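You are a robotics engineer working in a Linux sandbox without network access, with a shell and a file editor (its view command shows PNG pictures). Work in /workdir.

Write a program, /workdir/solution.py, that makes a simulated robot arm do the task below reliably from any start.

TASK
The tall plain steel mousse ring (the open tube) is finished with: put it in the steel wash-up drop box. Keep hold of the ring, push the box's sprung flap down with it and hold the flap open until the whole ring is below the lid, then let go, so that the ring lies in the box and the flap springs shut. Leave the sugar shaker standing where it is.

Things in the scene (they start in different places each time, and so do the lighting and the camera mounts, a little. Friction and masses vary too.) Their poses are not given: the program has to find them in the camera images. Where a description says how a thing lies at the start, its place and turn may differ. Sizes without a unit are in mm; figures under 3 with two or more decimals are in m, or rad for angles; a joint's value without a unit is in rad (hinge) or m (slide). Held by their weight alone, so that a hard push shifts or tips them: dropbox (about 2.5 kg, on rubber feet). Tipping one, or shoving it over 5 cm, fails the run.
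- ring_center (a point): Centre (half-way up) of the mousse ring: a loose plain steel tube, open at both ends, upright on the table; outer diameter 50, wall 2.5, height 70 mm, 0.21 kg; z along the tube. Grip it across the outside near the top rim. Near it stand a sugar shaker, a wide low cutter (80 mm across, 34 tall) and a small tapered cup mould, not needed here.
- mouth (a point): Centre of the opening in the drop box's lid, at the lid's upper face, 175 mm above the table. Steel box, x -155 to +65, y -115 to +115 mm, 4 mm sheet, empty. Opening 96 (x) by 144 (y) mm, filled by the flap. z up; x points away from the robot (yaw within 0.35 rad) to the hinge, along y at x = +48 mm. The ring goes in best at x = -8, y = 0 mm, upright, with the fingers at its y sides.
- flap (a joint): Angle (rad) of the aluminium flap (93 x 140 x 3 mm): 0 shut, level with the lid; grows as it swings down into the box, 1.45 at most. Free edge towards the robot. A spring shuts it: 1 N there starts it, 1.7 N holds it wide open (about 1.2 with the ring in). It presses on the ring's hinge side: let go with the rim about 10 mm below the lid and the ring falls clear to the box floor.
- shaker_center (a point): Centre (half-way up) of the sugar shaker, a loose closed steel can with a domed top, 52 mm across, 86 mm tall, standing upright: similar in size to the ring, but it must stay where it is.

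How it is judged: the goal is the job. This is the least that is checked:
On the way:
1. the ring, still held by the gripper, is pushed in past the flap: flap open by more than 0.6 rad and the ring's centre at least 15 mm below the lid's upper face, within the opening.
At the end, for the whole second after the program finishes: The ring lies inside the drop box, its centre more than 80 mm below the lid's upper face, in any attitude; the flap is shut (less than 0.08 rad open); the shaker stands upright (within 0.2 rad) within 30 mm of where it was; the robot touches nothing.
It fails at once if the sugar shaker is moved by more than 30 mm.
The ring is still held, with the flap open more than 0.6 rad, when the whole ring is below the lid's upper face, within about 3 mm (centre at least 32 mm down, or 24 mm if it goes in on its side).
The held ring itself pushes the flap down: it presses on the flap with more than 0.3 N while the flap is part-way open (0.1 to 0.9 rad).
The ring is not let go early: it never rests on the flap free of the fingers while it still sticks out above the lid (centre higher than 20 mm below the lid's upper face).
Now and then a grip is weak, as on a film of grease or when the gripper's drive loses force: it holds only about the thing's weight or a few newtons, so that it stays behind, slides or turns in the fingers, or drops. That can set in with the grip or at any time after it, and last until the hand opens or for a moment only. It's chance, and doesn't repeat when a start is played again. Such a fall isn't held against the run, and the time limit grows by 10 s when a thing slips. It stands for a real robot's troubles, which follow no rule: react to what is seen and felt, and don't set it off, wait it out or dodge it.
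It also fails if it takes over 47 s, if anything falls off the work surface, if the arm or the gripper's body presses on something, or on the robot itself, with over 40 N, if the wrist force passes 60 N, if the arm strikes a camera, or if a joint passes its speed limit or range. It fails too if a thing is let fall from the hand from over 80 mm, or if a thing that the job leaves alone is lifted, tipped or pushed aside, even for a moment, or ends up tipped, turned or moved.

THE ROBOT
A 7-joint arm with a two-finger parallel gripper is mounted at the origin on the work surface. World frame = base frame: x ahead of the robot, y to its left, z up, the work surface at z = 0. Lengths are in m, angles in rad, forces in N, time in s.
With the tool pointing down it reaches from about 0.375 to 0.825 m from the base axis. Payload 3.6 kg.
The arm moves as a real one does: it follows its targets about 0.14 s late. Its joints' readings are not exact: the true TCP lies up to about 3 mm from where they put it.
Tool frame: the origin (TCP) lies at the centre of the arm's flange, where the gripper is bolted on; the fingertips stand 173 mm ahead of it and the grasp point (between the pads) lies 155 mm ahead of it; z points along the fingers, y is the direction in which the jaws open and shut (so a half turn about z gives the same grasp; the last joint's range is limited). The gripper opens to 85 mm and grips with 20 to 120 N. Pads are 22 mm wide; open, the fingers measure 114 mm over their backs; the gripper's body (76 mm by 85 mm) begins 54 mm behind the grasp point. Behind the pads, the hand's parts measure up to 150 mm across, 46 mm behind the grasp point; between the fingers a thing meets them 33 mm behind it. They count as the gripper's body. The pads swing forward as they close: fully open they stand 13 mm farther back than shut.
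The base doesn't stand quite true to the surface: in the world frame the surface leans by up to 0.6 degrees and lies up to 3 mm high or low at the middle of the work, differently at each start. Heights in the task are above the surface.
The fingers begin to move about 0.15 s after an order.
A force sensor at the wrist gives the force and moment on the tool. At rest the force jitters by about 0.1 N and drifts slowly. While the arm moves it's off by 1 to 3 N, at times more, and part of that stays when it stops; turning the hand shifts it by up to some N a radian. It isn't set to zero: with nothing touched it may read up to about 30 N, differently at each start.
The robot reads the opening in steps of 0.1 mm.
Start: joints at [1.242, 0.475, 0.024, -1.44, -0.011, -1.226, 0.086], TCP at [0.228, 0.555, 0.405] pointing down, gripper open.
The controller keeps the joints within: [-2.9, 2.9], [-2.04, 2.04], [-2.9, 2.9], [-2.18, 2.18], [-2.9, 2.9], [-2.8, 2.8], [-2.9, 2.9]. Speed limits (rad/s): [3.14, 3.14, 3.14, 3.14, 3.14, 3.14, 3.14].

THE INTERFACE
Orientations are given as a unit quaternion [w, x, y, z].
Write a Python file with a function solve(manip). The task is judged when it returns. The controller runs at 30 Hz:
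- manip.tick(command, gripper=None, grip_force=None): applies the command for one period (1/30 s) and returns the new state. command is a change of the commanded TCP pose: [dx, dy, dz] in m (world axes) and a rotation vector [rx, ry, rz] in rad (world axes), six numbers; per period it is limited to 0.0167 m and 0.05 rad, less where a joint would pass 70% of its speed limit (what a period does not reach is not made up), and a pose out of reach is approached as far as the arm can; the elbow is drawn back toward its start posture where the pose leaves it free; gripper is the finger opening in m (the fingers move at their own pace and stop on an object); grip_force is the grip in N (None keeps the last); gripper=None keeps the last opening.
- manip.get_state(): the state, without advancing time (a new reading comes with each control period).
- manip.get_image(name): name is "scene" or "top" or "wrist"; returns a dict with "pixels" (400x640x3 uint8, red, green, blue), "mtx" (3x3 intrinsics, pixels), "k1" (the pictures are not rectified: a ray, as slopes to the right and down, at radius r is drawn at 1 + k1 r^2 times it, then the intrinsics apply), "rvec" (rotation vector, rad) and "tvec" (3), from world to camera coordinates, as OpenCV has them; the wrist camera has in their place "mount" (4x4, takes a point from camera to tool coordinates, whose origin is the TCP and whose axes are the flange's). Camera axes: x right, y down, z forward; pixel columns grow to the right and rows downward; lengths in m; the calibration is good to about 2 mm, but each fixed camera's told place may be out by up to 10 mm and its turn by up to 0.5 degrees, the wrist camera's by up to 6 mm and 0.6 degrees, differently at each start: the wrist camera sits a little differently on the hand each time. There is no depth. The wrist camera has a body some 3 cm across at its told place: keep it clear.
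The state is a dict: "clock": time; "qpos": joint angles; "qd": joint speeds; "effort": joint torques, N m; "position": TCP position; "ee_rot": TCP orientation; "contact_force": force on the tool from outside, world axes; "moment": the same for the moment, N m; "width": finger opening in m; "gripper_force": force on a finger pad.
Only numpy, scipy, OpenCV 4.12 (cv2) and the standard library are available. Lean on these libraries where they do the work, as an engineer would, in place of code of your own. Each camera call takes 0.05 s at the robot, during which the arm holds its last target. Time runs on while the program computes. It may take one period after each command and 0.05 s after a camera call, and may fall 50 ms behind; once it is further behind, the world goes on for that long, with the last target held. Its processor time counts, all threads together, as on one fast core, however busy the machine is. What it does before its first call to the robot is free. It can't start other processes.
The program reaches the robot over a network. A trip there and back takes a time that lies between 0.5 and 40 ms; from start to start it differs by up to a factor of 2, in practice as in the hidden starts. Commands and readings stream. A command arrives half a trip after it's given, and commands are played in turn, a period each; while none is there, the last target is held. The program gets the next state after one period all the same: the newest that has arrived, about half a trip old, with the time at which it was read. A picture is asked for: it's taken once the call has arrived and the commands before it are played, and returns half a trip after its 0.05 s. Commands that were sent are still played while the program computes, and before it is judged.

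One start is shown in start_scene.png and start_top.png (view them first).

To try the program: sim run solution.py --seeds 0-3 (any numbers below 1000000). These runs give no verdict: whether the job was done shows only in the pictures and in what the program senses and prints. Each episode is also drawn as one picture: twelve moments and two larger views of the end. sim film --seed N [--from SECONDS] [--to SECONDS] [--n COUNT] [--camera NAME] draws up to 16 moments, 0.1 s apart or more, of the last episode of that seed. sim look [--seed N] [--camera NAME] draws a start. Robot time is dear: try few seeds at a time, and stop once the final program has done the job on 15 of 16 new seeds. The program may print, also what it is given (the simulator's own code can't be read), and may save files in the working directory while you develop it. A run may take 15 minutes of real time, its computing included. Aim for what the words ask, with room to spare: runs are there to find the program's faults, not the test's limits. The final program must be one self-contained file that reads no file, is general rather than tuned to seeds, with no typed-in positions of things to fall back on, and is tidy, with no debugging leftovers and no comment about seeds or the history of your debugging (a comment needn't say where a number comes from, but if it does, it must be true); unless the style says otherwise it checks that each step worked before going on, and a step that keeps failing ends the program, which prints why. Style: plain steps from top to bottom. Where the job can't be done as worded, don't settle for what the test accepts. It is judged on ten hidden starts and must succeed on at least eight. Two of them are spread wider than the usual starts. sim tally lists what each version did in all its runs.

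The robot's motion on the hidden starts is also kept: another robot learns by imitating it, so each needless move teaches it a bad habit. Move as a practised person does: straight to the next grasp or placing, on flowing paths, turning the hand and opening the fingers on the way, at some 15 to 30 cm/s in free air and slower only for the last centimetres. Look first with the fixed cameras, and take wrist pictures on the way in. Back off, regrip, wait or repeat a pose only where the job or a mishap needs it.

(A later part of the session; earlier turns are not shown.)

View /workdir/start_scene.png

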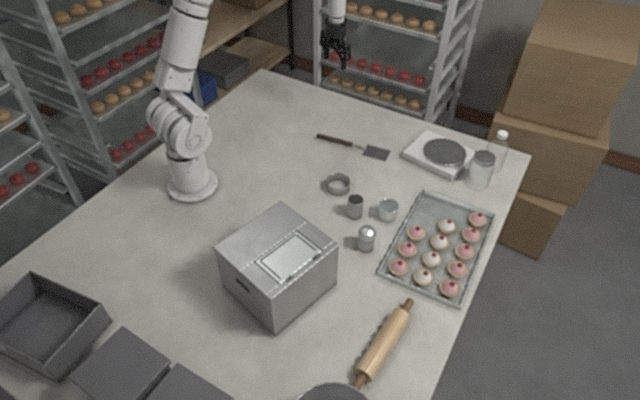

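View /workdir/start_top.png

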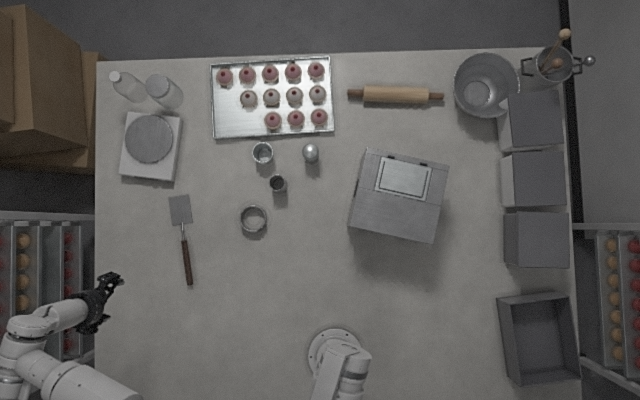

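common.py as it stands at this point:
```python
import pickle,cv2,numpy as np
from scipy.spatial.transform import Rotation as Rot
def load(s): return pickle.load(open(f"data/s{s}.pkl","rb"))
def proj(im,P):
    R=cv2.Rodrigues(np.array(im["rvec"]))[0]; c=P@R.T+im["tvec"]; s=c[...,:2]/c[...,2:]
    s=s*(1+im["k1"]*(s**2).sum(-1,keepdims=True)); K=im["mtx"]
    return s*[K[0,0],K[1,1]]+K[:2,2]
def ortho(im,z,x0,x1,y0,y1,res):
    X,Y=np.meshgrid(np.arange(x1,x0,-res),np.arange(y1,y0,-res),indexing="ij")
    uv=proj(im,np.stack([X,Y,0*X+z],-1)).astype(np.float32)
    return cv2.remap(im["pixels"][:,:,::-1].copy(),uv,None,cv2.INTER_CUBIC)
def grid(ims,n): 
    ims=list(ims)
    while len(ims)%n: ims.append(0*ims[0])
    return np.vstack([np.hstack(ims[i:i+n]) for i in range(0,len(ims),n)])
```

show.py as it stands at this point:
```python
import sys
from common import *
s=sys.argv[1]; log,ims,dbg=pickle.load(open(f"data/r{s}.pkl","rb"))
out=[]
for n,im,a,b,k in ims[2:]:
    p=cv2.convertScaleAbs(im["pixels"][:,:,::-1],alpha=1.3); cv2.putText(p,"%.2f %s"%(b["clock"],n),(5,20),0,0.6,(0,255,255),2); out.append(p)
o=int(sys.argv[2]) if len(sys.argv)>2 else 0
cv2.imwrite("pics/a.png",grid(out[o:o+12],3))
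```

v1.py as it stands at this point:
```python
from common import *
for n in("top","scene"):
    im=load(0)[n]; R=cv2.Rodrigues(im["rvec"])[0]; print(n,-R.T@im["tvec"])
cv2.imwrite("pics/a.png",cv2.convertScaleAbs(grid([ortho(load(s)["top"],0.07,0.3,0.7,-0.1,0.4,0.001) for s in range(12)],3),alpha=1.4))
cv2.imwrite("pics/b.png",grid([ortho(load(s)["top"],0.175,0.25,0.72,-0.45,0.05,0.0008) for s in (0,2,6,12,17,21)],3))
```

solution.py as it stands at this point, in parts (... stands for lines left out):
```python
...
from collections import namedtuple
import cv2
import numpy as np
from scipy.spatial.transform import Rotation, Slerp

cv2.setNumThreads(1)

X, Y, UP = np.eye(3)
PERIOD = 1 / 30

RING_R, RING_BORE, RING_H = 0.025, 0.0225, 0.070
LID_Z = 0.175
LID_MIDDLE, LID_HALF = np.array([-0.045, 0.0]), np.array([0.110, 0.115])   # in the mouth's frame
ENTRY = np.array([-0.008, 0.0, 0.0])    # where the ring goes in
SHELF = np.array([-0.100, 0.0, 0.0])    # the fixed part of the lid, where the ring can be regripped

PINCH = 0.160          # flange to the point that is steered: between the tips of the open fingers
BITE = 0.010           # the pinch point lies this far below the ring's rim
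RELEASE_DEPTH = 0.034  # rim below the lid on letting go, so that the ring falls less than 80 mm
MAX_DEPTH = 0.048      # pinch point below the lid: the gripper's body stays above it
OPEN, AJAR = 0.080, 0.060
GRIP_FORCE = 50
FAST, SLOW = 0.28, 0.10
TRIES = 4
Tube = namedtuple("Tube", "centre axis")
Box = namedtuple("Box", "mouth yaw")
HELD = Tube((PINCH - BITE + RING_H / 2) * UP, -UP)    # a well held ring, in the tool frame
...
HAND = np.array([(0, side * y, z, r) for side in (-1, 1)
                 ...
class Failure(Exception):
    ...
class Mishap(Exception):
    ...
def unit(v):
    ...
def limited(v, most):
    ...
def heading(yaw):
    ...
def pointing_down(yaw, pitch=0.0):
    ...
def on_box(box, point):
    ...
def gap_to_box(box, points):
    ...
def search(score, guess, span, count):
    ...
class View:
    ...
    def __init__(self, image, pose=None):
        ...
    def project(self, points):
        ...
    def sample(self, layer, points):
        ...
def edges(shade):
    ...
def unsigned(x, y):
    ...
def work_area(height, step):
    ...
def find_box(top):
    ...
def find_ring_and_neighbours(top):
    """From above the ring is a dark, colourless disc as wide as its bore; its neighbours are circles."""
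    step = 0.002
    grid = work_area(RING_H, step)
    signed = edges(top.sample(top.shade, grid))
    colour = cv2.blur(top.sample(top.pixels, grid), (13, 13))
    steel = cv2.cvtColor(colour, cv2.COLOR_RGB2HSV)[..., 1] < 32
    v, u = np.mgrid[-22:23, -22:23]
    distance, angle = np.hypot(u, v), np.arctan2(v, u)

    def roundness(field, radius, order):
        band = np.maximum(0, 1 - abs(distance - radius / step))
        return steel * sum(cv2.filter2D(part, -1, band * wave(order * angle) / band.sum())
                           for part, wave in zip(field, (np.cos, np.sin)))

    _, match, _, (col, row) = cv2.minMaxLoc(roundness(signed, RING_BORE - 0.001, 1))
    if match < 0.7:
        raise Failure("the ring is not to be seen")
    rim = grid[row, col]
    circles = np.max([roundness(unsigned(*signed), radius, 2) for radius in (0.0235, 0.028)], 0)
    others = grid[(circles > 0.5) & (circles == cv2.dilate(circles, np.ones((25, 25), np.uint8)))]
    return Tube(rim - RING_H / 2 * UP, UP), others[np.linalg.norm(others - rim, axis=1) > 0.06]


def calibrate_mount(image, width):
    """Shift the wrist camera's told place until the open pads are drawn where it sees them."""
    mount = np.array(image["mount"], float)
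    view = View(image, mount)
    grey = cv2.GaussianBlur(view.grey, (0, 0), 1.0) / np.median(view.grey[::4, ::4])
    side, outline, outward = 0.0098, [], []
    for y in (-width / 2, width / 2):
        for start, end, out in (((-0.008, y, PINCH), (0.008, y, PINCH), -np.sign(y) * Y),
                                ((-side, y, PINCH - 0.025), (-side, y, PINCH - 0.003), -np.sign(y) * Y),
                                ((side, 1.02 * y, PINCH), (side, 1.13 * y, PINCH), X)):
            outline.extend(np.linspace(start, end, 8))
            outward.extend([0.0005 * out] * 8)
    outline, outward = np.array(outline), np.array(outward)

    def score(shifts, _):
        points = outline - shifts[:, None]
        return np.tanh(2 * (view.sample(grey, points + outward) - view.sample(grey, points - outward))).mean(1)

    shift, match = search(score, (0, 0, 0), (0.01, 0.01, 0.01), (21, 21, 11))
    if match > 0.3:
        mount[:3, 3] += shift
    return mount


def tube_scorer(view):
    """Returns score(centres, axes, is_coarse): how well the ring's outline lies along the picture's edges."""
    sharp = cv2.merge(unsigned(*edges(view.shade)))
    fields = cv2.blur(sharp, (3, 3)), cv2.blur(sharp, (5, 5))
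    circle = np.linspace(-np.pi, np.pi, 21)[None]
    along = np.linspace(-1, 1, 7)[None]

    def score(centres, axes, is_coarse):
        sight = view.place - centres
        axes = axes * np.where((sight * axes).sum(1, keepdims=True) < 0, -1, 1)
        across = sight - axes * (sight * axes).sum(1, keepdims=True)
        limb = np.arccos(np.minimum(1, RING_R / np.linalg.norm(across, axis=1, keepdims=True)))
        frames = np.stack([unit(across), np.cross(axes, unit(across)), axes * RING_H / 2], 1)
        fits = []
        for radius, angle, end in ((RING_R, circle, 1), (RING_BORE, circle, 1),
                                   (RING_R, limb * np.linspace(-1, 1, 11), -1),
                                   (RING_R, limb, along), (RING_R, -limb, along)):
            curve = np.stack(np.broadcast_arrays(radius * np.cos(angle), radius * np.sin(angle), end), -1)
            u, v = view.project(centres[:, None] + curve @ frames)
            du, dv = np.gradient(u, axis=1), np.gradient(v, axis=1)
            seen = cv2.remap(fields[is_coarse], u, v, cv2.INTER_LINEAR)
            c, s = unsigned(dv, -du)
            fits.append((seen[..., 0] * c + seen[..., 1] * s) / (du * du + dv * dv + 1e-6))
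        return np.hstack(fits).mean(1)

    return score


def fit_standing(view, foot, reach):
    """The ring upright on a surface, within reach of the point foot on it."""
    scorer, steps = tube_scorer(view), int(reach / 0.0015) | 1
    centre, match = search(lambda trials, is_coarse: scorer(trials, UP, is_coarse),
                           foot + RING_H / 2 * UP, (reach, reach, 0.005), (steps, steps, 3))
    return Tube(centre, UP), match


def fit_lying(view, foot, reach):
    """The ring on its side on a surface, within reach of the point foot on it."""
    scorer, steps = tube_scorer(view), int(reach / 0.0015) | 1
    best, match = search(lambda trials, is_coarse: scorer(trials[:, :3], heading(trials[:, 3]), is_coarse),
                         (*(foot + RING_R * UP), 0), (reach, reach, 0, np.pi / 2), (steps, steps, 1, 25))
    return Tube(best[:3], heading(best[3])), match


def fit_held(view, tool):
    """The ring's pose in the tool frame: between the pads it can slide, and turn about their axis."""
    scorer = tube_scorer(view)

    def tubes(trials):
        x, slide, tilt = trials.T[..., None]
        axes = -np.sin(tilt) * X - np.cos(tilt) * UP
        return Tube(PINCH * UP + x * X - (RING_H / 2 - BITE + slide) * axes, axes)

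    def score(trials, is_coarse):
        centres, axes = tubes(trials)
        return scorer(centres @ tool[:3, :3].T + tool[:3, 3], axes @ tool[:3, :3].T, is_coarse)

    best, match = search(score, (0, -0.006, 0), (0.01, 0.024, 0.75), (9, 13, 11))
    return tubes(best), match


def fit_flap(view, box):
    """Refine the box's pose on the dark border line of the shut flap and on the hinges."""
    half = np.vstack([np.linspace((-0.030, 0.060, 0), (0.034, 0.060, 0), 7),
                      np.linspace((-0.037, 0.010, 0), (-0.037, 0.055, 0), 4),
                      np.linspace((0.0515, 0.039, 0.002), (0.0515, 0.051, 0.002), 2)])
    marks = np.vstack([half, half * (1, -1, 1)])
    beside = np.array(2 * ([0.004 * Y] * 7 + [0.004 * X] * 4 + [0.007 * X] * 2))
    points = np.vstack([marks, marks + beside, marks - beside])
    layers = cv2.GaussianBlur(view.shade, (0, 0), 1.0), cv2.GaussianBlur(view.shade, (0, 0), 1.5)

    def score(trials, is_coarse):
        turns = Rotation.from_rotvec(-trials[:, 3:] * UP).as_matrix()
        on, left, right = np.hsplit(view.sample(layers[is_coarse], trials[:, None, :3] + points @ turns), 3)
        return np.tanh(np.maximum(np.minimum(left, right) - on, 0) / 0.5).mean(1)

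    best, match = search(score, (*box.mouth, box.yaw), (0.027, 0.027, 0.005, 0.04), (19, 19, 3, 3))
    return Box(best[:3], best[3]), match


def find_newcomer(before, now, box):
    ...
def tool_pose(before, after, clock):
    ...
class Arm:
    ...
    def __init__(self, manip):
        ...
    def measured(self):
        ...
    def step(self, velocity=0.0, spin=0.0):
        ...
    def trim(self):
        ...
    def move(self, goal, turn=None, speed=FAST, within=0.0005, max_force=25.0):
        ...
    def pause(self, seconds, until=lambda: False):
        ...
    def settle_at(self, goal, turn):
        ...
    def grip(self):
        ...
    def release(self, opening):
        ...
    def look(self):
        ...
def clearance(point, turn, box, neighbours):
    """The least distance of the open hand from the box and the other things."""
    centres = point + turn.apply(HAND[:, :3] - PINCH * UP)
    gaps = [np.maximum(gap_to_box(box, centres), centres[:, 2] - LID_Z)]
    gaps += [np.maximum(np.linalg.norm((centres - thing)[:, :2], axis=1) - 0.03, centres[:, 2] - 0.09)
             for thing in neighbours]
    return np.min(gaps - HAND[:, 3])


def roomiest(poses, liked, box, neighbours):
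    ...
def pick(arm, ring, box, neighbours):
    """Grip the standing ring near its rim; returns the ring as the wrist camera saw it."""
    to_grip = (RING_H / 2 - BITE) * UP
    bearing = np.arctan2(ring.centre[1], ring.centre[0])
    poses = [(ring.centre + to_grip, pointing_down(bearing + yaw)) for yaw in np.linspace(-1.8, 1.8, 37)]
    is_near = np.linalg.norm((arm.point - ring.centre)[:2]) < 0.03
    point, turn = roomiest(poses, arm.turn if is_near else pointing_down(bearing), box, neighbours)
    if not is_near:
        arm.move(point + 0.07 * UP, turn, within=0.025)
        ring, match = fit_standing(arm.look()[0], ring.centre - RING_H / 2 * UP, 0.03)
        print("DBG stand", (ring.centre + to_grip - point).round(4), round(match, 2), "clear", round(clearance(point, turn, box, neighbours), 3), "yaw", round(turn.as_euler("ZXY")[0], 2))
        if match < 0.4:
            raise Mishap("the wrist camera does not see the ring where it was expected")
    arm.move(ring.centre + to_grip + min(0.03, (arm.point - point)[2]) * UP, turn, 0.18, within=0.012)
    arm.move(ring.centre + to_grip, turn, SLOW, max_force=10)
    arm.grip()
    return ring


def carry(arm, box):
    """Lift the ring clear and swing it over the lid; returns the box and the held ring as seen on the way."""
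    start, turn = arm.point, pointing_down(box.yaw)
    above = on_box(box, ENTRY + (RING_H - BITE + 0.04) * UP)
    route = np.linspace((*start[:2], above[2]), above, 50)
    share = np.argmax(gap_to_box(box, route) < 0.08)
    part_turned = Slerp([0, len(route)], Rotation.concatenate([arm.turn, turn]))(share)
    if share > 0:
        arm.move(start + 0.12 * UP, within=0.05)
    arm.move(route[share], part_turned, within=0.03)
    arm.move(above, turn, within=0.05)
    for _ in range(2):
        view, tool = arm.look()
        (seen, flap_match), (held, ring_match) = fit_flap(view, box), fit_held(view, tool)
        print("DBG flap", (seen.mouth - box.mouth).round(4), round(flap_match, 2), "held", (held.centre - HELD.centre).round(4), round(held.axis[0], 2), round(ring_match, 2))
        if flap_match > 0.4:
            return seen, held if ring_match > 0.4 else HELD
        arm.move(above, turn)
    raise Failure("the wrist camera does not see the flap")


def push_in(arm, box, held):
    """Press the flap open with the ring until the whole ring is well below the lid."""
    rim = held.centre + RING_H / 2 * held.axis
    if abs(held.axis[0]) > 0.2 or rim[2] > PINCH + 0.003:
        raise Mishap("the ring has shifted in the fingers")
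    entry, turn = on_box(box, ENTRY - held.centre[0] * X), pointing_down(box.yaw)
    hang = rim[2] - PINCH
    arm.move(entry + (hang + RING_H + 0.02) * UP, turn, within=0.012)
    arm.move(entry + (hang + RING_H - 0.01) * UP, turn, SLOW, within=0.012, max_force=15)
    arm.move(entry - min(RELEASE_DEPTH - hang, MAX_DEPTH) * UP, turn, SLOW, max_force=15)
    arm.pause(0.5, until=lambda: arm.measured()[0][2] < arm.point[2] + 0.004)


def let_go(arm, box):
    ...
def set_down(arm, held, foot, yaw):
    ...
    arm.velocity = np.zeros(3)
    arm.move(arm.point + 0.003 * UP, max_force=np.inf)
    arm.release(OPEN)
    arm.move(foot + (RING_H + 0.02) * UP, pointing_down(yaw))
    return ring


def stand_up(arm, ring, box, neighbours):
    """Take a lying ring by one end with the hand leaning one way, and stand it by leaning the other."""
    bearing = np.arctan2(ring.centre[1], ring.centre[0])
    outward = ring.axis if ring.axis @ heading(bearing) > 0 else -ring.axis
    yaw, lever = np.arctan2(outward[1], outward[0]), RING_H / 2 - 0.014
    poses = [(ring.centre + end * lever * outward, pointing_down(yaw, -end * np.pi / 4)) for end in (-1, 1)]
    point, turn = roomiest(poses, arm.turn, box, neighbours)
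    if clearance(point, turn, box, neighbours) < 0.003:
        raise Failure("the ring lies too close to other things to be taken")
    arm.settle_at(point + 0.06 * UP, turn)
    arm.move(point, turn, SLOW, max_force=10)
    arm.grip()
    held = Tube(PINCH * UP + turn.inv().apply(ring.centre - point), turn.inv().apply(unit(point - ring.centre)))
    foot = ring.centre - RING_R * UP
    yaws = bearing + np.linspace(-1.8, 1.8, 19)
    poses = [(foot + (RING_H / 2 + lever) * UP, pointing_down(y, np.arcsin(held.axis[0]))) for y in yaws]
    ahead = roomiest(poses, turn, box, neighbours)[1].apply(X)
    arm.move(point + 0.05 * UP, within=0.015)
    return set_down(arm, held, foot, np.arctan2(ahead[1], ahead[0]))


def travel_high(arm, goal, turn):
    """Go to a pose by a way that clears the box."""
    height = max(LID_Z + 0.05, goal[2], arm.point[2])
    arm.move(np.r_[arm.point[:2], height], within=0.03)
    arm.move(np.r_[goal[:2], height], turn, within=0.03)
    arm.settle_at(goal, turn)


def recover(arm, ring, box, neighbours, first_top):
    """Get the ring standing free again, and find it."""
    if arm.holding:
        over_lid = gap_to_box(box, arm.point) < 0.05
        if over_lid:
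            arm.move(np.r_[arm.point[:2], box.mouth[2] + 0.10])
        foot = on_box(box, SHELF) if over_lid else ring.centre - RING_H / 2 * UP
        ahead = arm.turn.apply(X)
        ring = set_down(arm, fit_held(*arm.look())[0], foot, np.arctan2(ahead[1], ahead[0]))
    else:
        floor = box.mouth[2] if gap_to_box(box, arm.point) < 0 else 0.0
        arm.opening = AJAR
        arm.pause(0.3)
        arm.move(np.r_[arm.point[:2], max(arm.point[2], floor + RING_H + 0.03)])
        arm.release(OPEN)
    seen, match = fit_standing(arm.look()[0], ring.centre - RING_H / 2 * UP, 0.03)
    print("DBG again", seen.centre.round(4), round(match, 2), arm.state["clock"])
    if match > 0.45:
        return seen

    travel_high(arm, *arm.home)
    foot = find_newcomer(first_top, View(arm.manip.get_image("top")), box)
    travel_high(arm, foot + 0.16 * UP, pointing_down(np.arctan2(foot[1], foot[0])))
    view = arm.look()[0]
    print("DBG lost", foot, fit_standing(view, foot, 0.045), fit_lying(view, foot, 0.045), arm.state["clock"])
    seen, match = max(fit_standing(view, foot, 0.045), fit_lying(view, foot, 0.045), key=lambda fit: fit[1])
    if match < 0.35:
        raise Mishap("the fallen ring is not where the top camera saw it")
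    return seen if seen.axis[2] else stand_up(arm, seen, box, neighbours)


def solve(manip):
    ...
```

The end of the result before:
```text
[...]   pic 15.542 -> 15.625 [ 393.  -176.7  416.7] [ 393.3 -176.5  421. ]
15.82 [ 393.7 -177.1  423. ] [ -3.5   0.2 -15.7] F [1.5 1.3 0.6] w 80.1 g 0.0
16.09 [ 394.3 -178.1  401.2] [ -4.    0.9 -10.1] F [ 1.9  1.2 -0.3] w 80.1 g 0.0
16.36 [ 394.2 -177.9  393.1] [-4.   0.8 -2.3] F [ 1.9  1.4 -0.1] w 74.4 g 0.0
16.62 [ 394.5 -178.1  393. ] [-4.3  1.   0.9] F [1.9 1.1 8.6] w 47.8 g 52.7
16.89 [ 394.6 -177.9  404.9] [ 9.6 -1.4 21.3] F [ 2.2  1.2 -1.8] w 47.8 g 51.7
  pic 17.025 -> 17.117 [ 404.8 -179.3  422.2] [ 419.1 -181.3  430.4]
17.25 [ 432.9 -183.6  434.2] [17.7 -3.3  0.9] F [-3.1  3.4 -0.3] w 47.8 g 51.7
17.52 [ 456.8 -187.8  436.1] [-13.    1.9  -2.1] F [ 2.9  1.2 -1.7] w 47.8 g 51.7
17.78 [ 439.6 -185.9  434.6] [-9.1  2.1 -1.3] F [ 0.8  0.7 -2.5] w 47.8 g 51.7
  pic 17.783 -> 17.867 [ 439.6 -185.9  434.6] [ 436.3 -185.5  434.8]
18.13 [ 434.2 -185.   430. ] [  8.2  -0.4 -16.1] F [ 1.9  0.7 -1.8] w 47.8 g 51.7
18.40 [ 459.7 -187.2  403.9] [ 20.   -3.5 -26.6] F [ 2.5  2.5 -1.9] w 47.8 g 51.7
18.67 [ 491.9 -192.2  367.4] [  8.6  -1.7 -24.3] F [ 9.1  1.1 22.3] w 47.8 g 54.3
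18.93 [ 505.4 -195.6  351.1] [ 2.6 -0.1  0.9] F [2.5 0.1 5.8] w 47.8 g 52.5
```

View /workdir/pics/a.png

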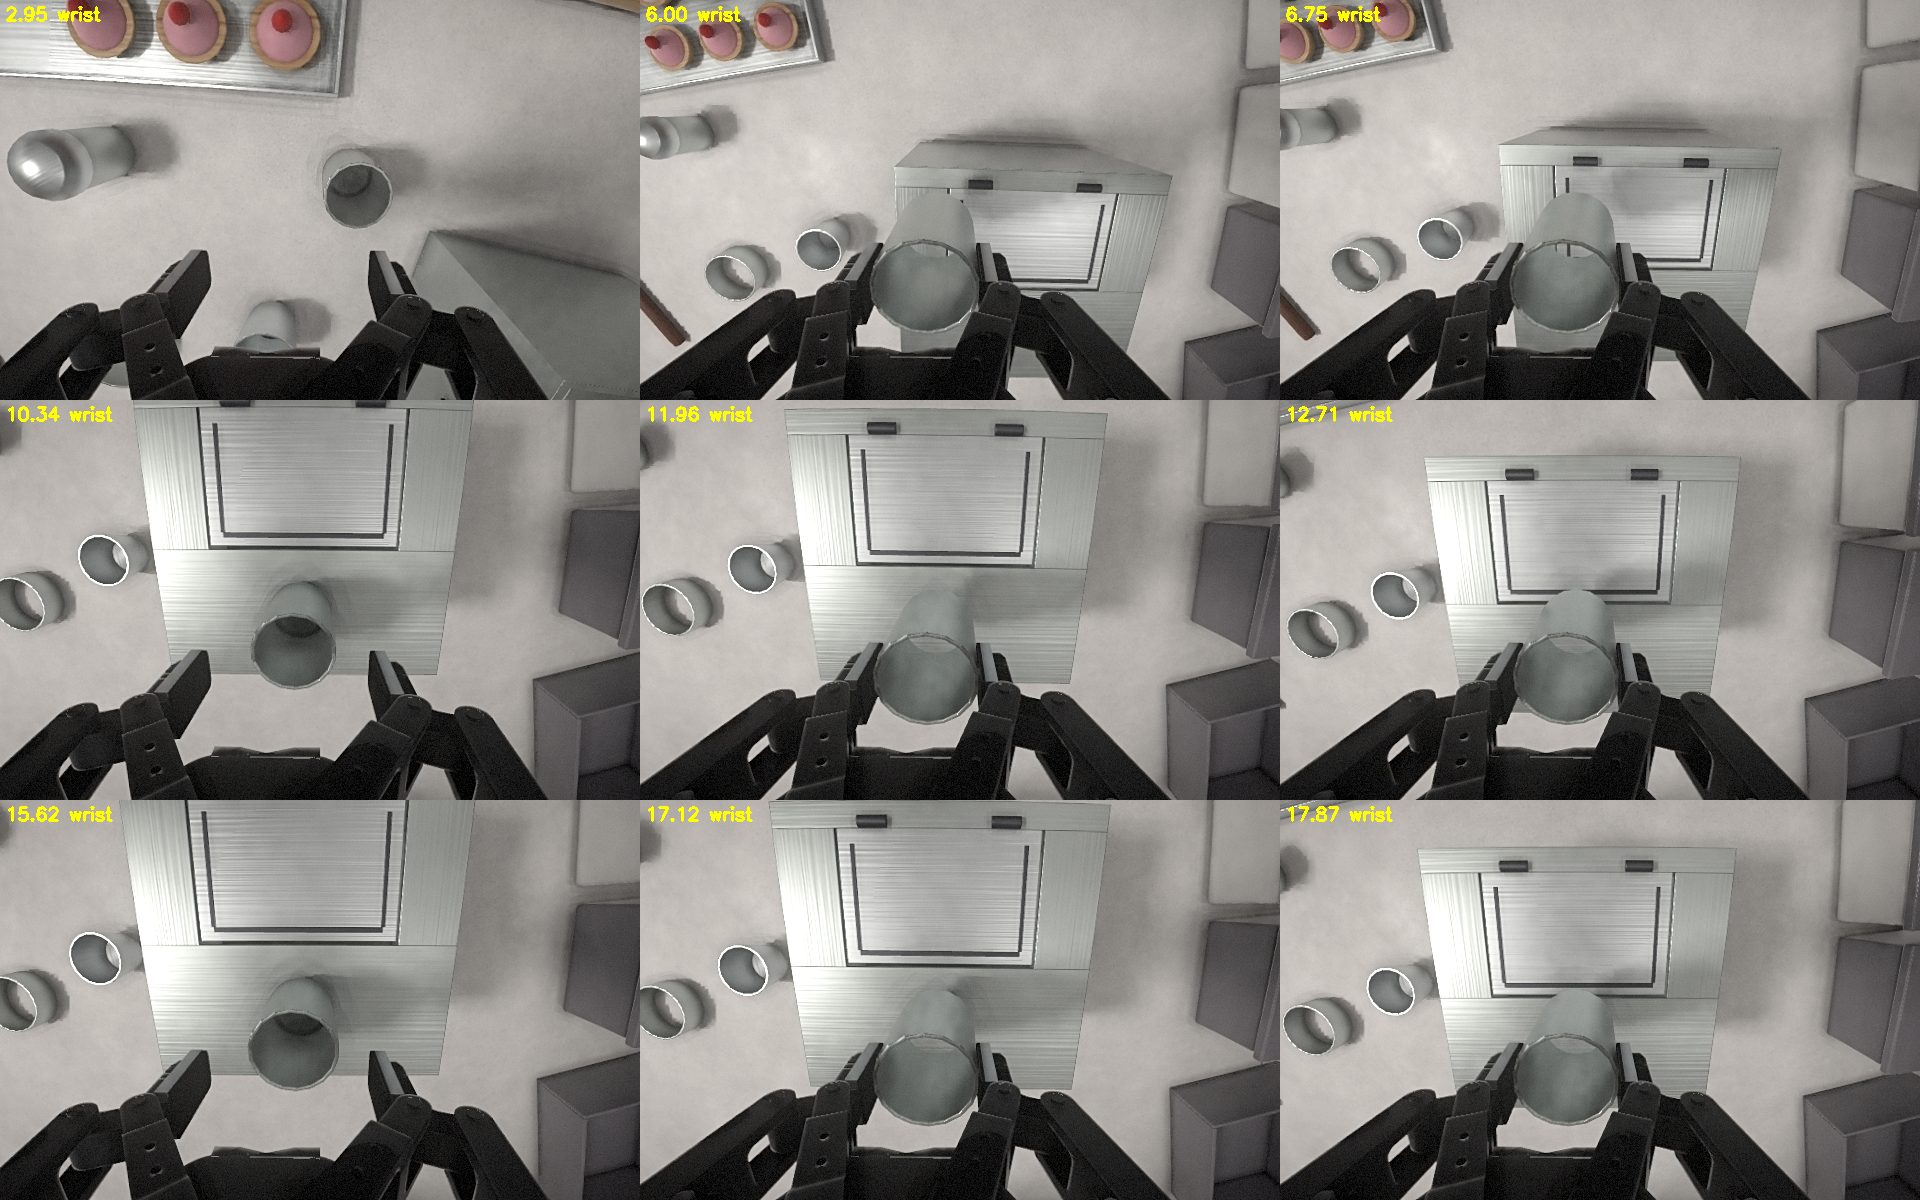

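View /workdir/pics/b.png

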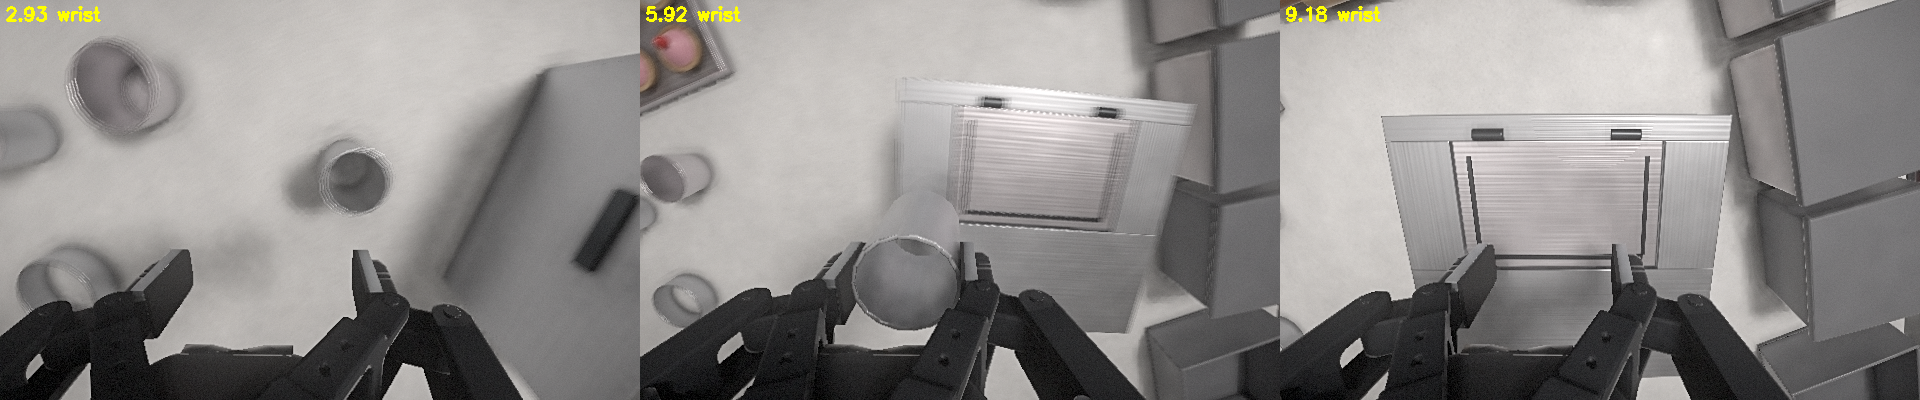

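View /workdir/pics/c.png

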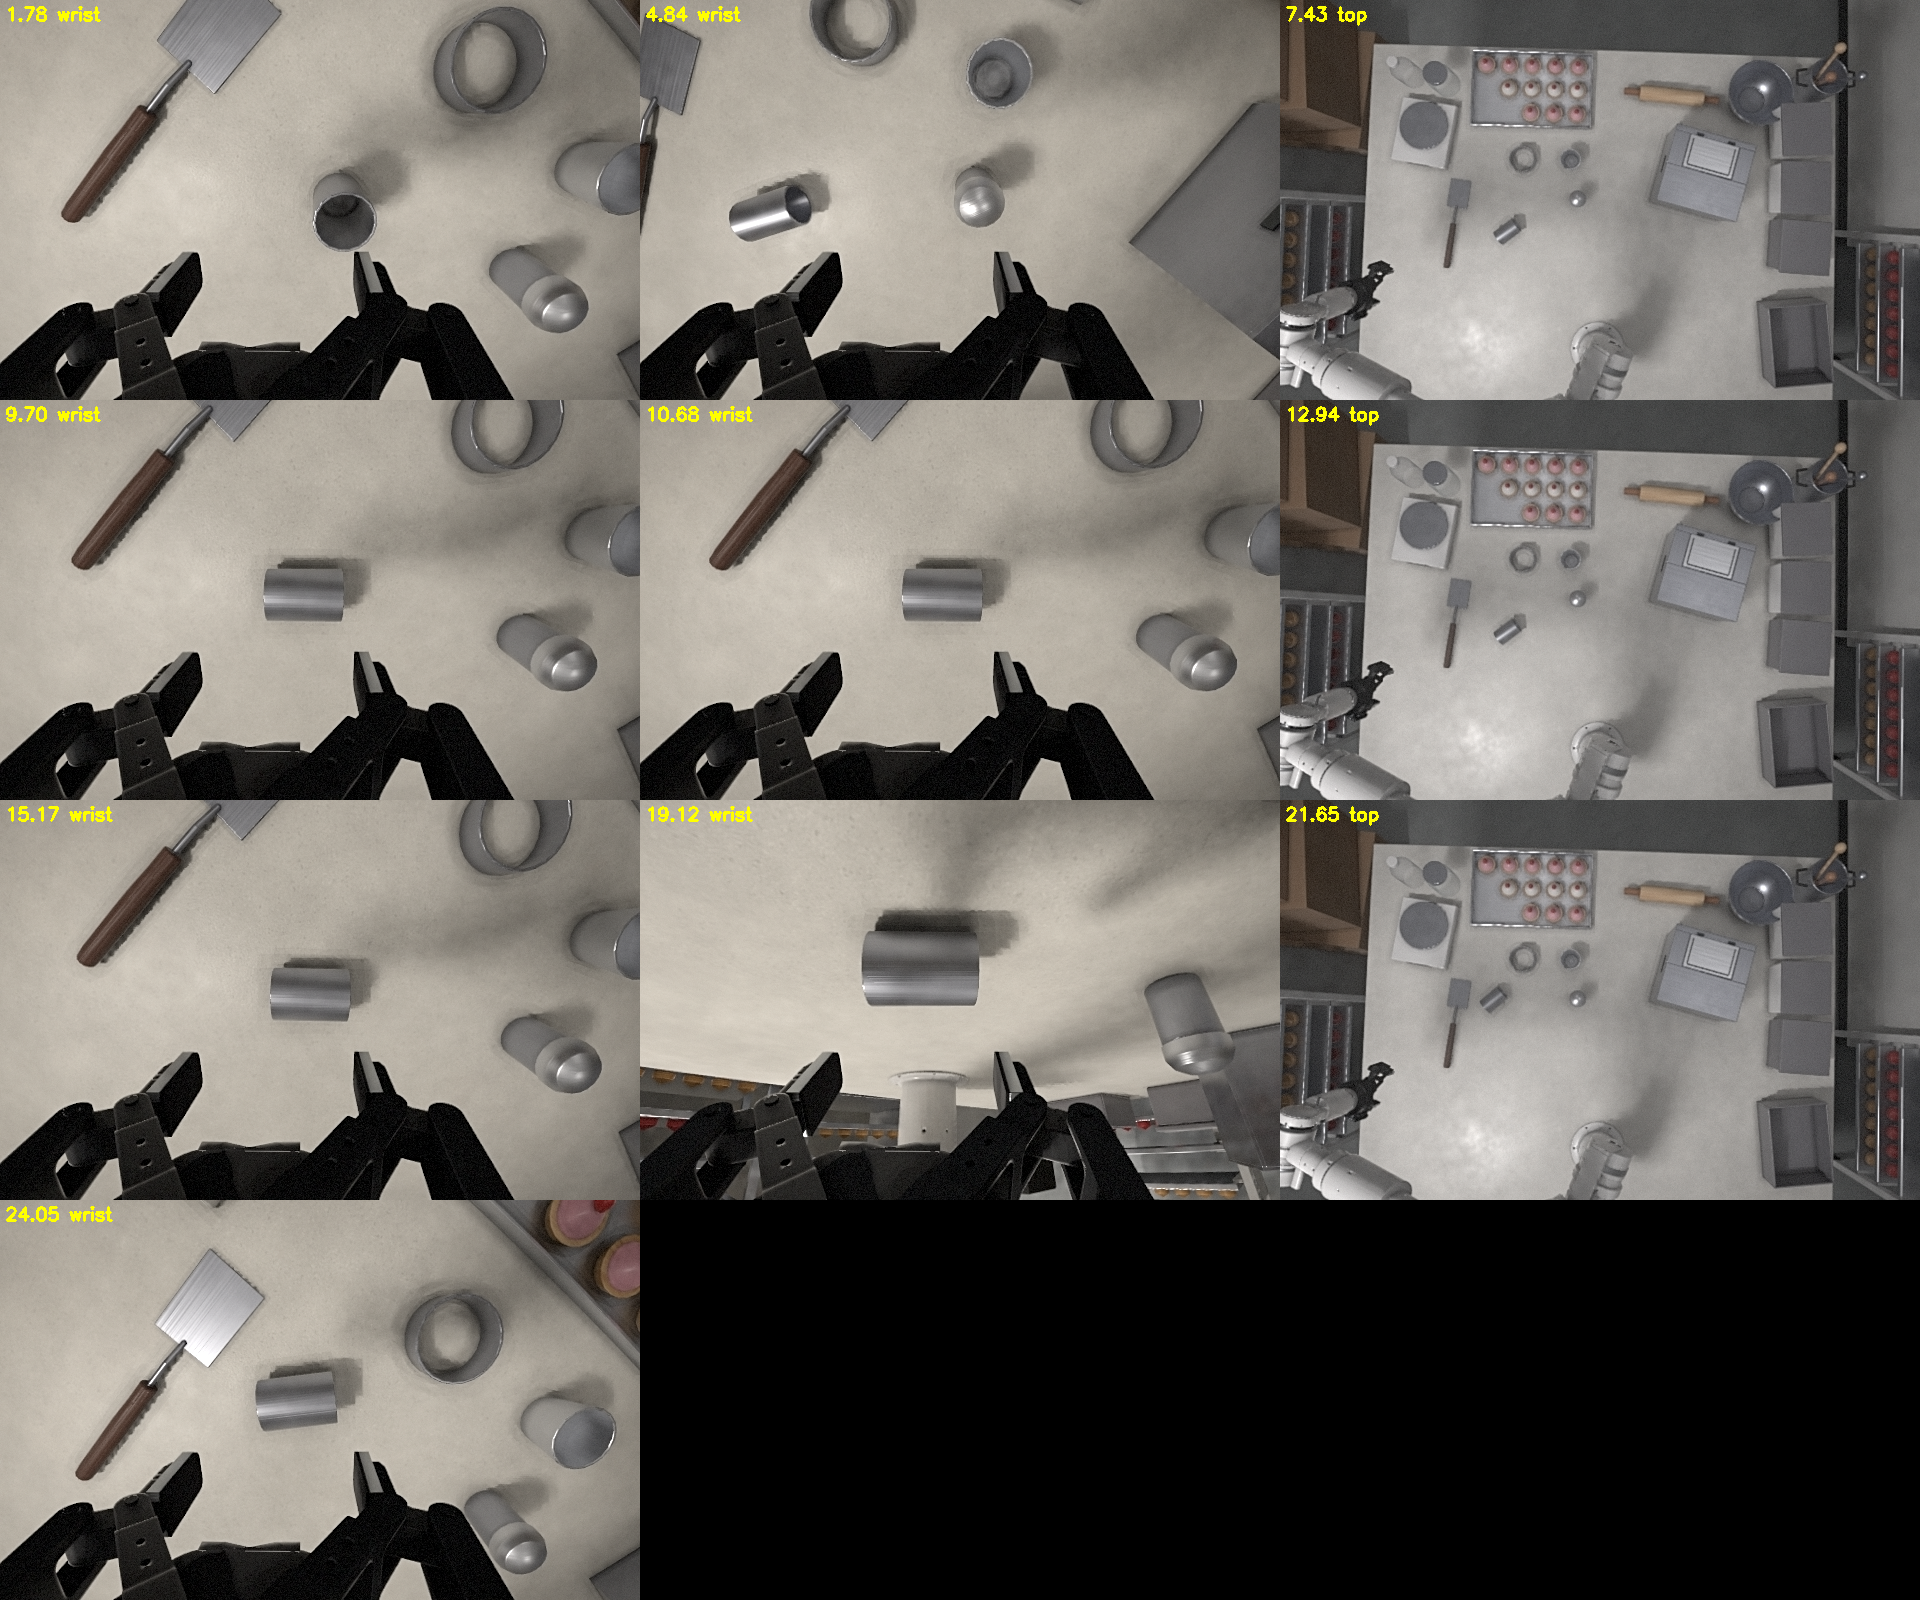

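```bash
cd /workdir; python3 - <<'E'
s=open("solution.py").read()
def between(a,b,new):
    global s
    i=s.index(a); j=s.index(b,i); s=s[:i]+new+s[j:]
def rep(a,b):
    global s
    assert a in s,a; s=s.replace(a,b)
rep('''LID_Z = 0.175''','''NEIGHBOUR_SIZES = np.array([(0.026, 0.086), (0.031, 0.065), (0.040, 0.034)])   # radius, height
LID_Z = 0.175''')
between("    circles = np.max(","def calibrate_mount",'''    by_size = np.array([roundness(unsigned(*signed), radius - 0.0027, 2) for radius, _ in NEIGHBOUR_SIZES])
    circles = by_size.max(0)
    at = (circles > 0.52) & (circles == cv2.dilate(circles, np.ones((53, 53), np.uint8)))
    at &= np.linalg.norm(grid - rim, axis=2) > 0.06
    return Tube(rim - RING_H / 2 * UP, UP), np.c_[grid[at][:, :2], NEIGHBOUR_SIZES[by_size[:, at].argmax(0)]]


''')
rep('''as wide as its bore; its neighbours are circles."""''','''as wide as its bore.

    The other round things are returned as rows of x, y, radius and height.
    """''')
between("    gaps += [","    return np.min(gaps",'''    gaps += [np.maximum(np.linalg.norm(centres[:, :2] - (x, y), axis=1) - radius, centres[:, 2] - height)
             for x, y, radius, height in neighbours]
''')
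between("def tube_scorer","    sharp =",'''def tube_scorer(view, weights=(3, 3, 2, 1, 1)):
    """Returns score(centres, axes, is_coarse): how well the ring's outline lies along the picture's edges.

    The weights are those of the near rim's outer and inner edge, the far rim, and the two sides.
    """
''')
between("            fits.append(","    return score",'''            fits.append(((seen[..., 0] * c + seen[..., 1] * s) / (du * du + dv * dv + 1e-6)).mean(1))
        return np.average(fits, 0, weights)

''')
rep('''    scorer, steps = tube_scorer(view), int(reach / 0.0015) | 1
    best''','''    scorer, steps = tube_scorer(view, (2, 1, 3, 3, 3)), int(reach / 0.0015) | 1
    best''')
between("    best, match = search(score, (0, -0.006","def fit_flap",'''    straight, match = search(score, (0, -0.004, 0), (0.01, 0.022, 0), (17, 19, 1))
    if match < 0.45:
        askew, askew_match = search(score, (0, -0.004, 0), (0.01, 0.022, 0.75), (11, 15, 21))
        if askew_match > match + 0.15:
            return tubes(askew)
    return tubes(straight) if match > 0.3 else HELD


''')
rep('< 0.040:','< 0.044:')
between("    if not is_near:","def push_in",'''    if not is_near:
        arm.move(point + 0.085 * UP, turn, within=0.025)
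        arm.move(point + 0.035 * UP, turn, SLOW, within=0.02)
        seen, match = fit_standing(arm.look()[0], ring.centre - RING_H / 2 * UP, 0.03)
        if match < 0.4:
            arm.pause(0.4)
            seen, match = fit_standing(arm.look()[0], ring.centre - RING_H / 2 * UP, 0.04)
        print("DBG stand", (seen.centre - ring.centre).round(4), round(match, 2), "clear", round(clearance(point, turn, box, neighbours), 3))
        if match < 0.35:
            raise Mishap("the wrist camera does not see the ring where it was expected")
        ring = seen
    point = ring.centre + to_grip
    arm.move(point + min(0.022, (arm.point - point)[2]) * UP, turn, 0.15, within=0.01)
    arm.move(point, turn, SLOW, max_force=10)
    arm.grip()
    return ring


def swing_over_box(arm, goal, turn):
    """Lift the held ring clear of its neighbours, and to the goal's height before it reaches the box."""
    route = np.linspace((*arm.point[:2], goal[2]), goal, 50)
    near_box = np.argmax(gap_to_box(box, route) < 0.08)
    part_turned = Slerp([0, len(route)], Rotation.concatenate([arm.turn, turn]))(near_box)
    if near_box > 0:
        arm.move(np.r_[arm.point[:2], 0.18], within=0.05)
    arm.move(route[near_box], part_turned, within=0.03)
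    arm.move(goal, turn, within=0.025)


def carry(arm, box):
    """Bring the ring over the flap; returns the box and the held ring as seen on the way down."""
    turn = pointing_down(box.yaw)
    touch = on_box(box, ENTRY + (RING_H - BITE) * UP)
    swing_over_box(arm, touch + 0.06 * UP, turn)
    arm.move(touch + 0.015 * UP, turn, SLOW, within=0.02)
    for _ in range(2):
        view, tool = arm.look()
        seen, match = fit_flap(view, box)
        print("DBG flap", (seen.mouth - box.mouth).round(4), round(match, 2))
        if match > 0.35:
            return seen, fit_held(view, tool)
        arm.pause(0.4)
    raise Failure("the wrist camera does not see the flap")


''')
rep('''    if abs(held.axis[0]) > 0.2''','''    print("DBG held", (held.centre - HELD.centre).round(4), round(held.axis[0], 2))
    if abs(held.axis[0]) > 0.2''')
rep("(hang + RING_H + 0.02) * UP, turn, within=0.012)","(hang + RING_H + 0.008) * UP, turn, SLOW, within=0.008)")
rep('''    arm.move(entry + (hang + RING_H - 0.01) * UP, turn, SLOW, within=0.012, max_force=15)
''','')
between("def stand_up","def travel_high",'''def stand_up(arm, ring, box, neighbours):
    """Take a lying ring by one end, and stand it on the lid with the hand leaning out to the side."""
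    lean, lever = 0.35, RING_H / 2 - 0.014
    bearing = np.arctan2(ring.centre[1], ring.centre[0])
    poses = [(ring.centre + lever * end, pointing_down(np.arctan2(end[1], end[0]), pitch))
             for end in (ring.axis, -ring.axis) if end @ heading(bearing) > -0.75 for pitch in (-lean, 0)]
    point, turn = roomiest(poses, pointing_down(bearing, -lean), box, neighbours)
    print("DBG standup clear", clearance(point, turn, box, neighbours))
    if clearance(point, turn, box, neighbours) < -0.005:
        raise Failure("the ring lies too close to other things to be taken")
    travel_high(arm, point + 0.05 * UP, turn)
    arm.move(point, turn, SLOW, max_force=10)
    arm.grip()
    top_end = turn.inv().apply(unit(point - ring.centre))
    yaw = box.yaw - np.pi / 2
    swing_over_box(arm, on_box(box, SHELF + 0.12 * UP), pointing_down(yaw, np.arcsin(top_end[0])))
    return set_down(arm, Tube(PINCH * UP - lever * top_end, top_end), on_box(box, SHELF), yaw)


''')
between("        over_lid = gap","    else:\n        floor",'''        swing_over_box(arm, on_box(box, SHELF + 0.12 * UP), pointing_down(box.yaw))
        ring = set_down(arm, fit_held(*arm.look()), on_box(box, SHELF), box.yaw)
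''')
rep("foot + 0.16 * UP, pointing_down","np.r_[foot[:2], max(foot[2] + 0.13, LID_Z + 0.03)], pointing_down")
rep("max(LID_Z + 0.05, goal[2]","max(LID_Z + 0.03, goal[2]")
open("solution.py","w").write(s)
E
cat > v7.py <<'E'
from common import *
import solution as S
from solution import *
np.set_printoptions(precision=1,suppress=True,linewidth=200)
_s=S.search; L=[]
def srch(*a):
    r=_s(*a); L.append(round(r[1],2)); return r
S.search=srch
for s in (0,1,2,3,4,5,6,7,8,9,10,11,13,14,15):
    log,ims,_=pickle.load(open(f"data/r{s}.pkl","rb")); mount=calibrate_mount(ims[1][1],0.0854); top=View(ims[0][1]); box=find_box(top); foot=None
    for n,im,a,b,_ in ims[2:]:
        if n=="top":
            try: foot=find_newcomer(top,View(im),box)
            except Failure: pass
            continue
        T=tool_pose(a,b,b["clock"]-0.05); v=View(im,T@mount); L.clear()
        if b["gripper_force"]>20: h=fit_held(v,T); print(s,"held",(h.centre-HELD.centre)*1e3,"%.2f"%h.axis[0],L)
        elif foot is not None: r,m=fit_lying(v,foot,0.045); print(s,"lying",r.centre*1e3,r.axis*100,L); foot=None
out=[]
for s in range(24):
    d=load(s); r,nb=find_ring_and_neighbours(View(d["top"])); o=cv2.convertScaleAbs(ortho(d["top"],0.07,0.3,0.72,-0.12,0.44,0.002),alpha=1.3)
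    P=lambda x,y:(int((0.44-y)/.002),int((0.72-x)/.002))
    cv2.circle(o,P(*r.centre[:2]),13,(0,255,0),1)
    for x,y,R,h in nb: cv2.circle(o,P(x,y),int(R/.002),(0,0,255) if h>.08 else (255,0,0) if h>.05 else (0,255,255),1)
    out.append(o)
cv2.imwrite("pics/a.png",grid(out,6))
E
python3 v7.py
```

View /workdir/pics/a.png

```text
0 held [-2.   0.   2.9] -0.00 [0.61]
0 held [-2.2  0.   3.2] -0.00 [0.68]
0 held [-2.1  0.   3.2] -0.00 [0.57]
0 held [-1.9  0.   3.2] -0.00 [0.51]
0 held [-2.  0.  3.] -0.00 [0.54]
0 held [-2.1  0.   3.2] -0.00 [0.57]
1 held [-3.4  0.   5.8] -0.00 [0.59]
1 held [-4.2  0.   6.7] -0.00 [0.63]
1 held [-4.2  0.   7. ] -0.00 [0.62]
1 held [-4.  0.  7.] -0.00 [0.59]
1 held [-4.1  0.   7. ] -0.00 [0.57]
1 held [-0.6  0.   3.9] -0.00 [0.52]
2 held [-2.5  0.   2.3] -0.00 [0.53]
3 held [-1.7  0.   5.5] -0.00 [0.55]
4 held [-4.9  0.  -1.3] -0.00 [0.53]
5 held [-2.  0.  1.] -0.00 [0.56]
6 held [-3.8  0.   0.9] -0.00 [0.61]
7 held [1.9 0.  0.9] -0.00 [0.44, 0.49]
8 held [-4.8  0.   3.5] -0.00 [0.56]
9 held [-4.3  0.  -0. ] -0.00 [0.58]
10 lying [359.3 289.2  25. ] [ 62.8 -77.8   0. ] [0.53]
10 lying [359.4 289.2  25. ] [ 62.8 -77.8   0. ] [0.53]
10 lying [455.8 332.9  25. ] [ 67.8 -73.5   0. ] [0.59]
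11 lying [ 431.6 -100.8   25. ] [ 95.  -31.4   0. ] [0.5]
13 held [-0.9  0.  -4.8] -0.00 [0.47]
13 held [-0.7  0.  -5.1] -0.00 [0.5]
13 held [-0.3  0.   0.9] -0.00 [0.48]
13 held [-0.4  0.   1. ] -0.00 [0.51]
13 held [-0.2  0.   0.1] -0.00 [0.45]
13 held [-0.2  0.  -0. ] -0.00 [0.5]
15 held [-0.2  0.  -3.2] -0.00 [0.35, 0.38]
```

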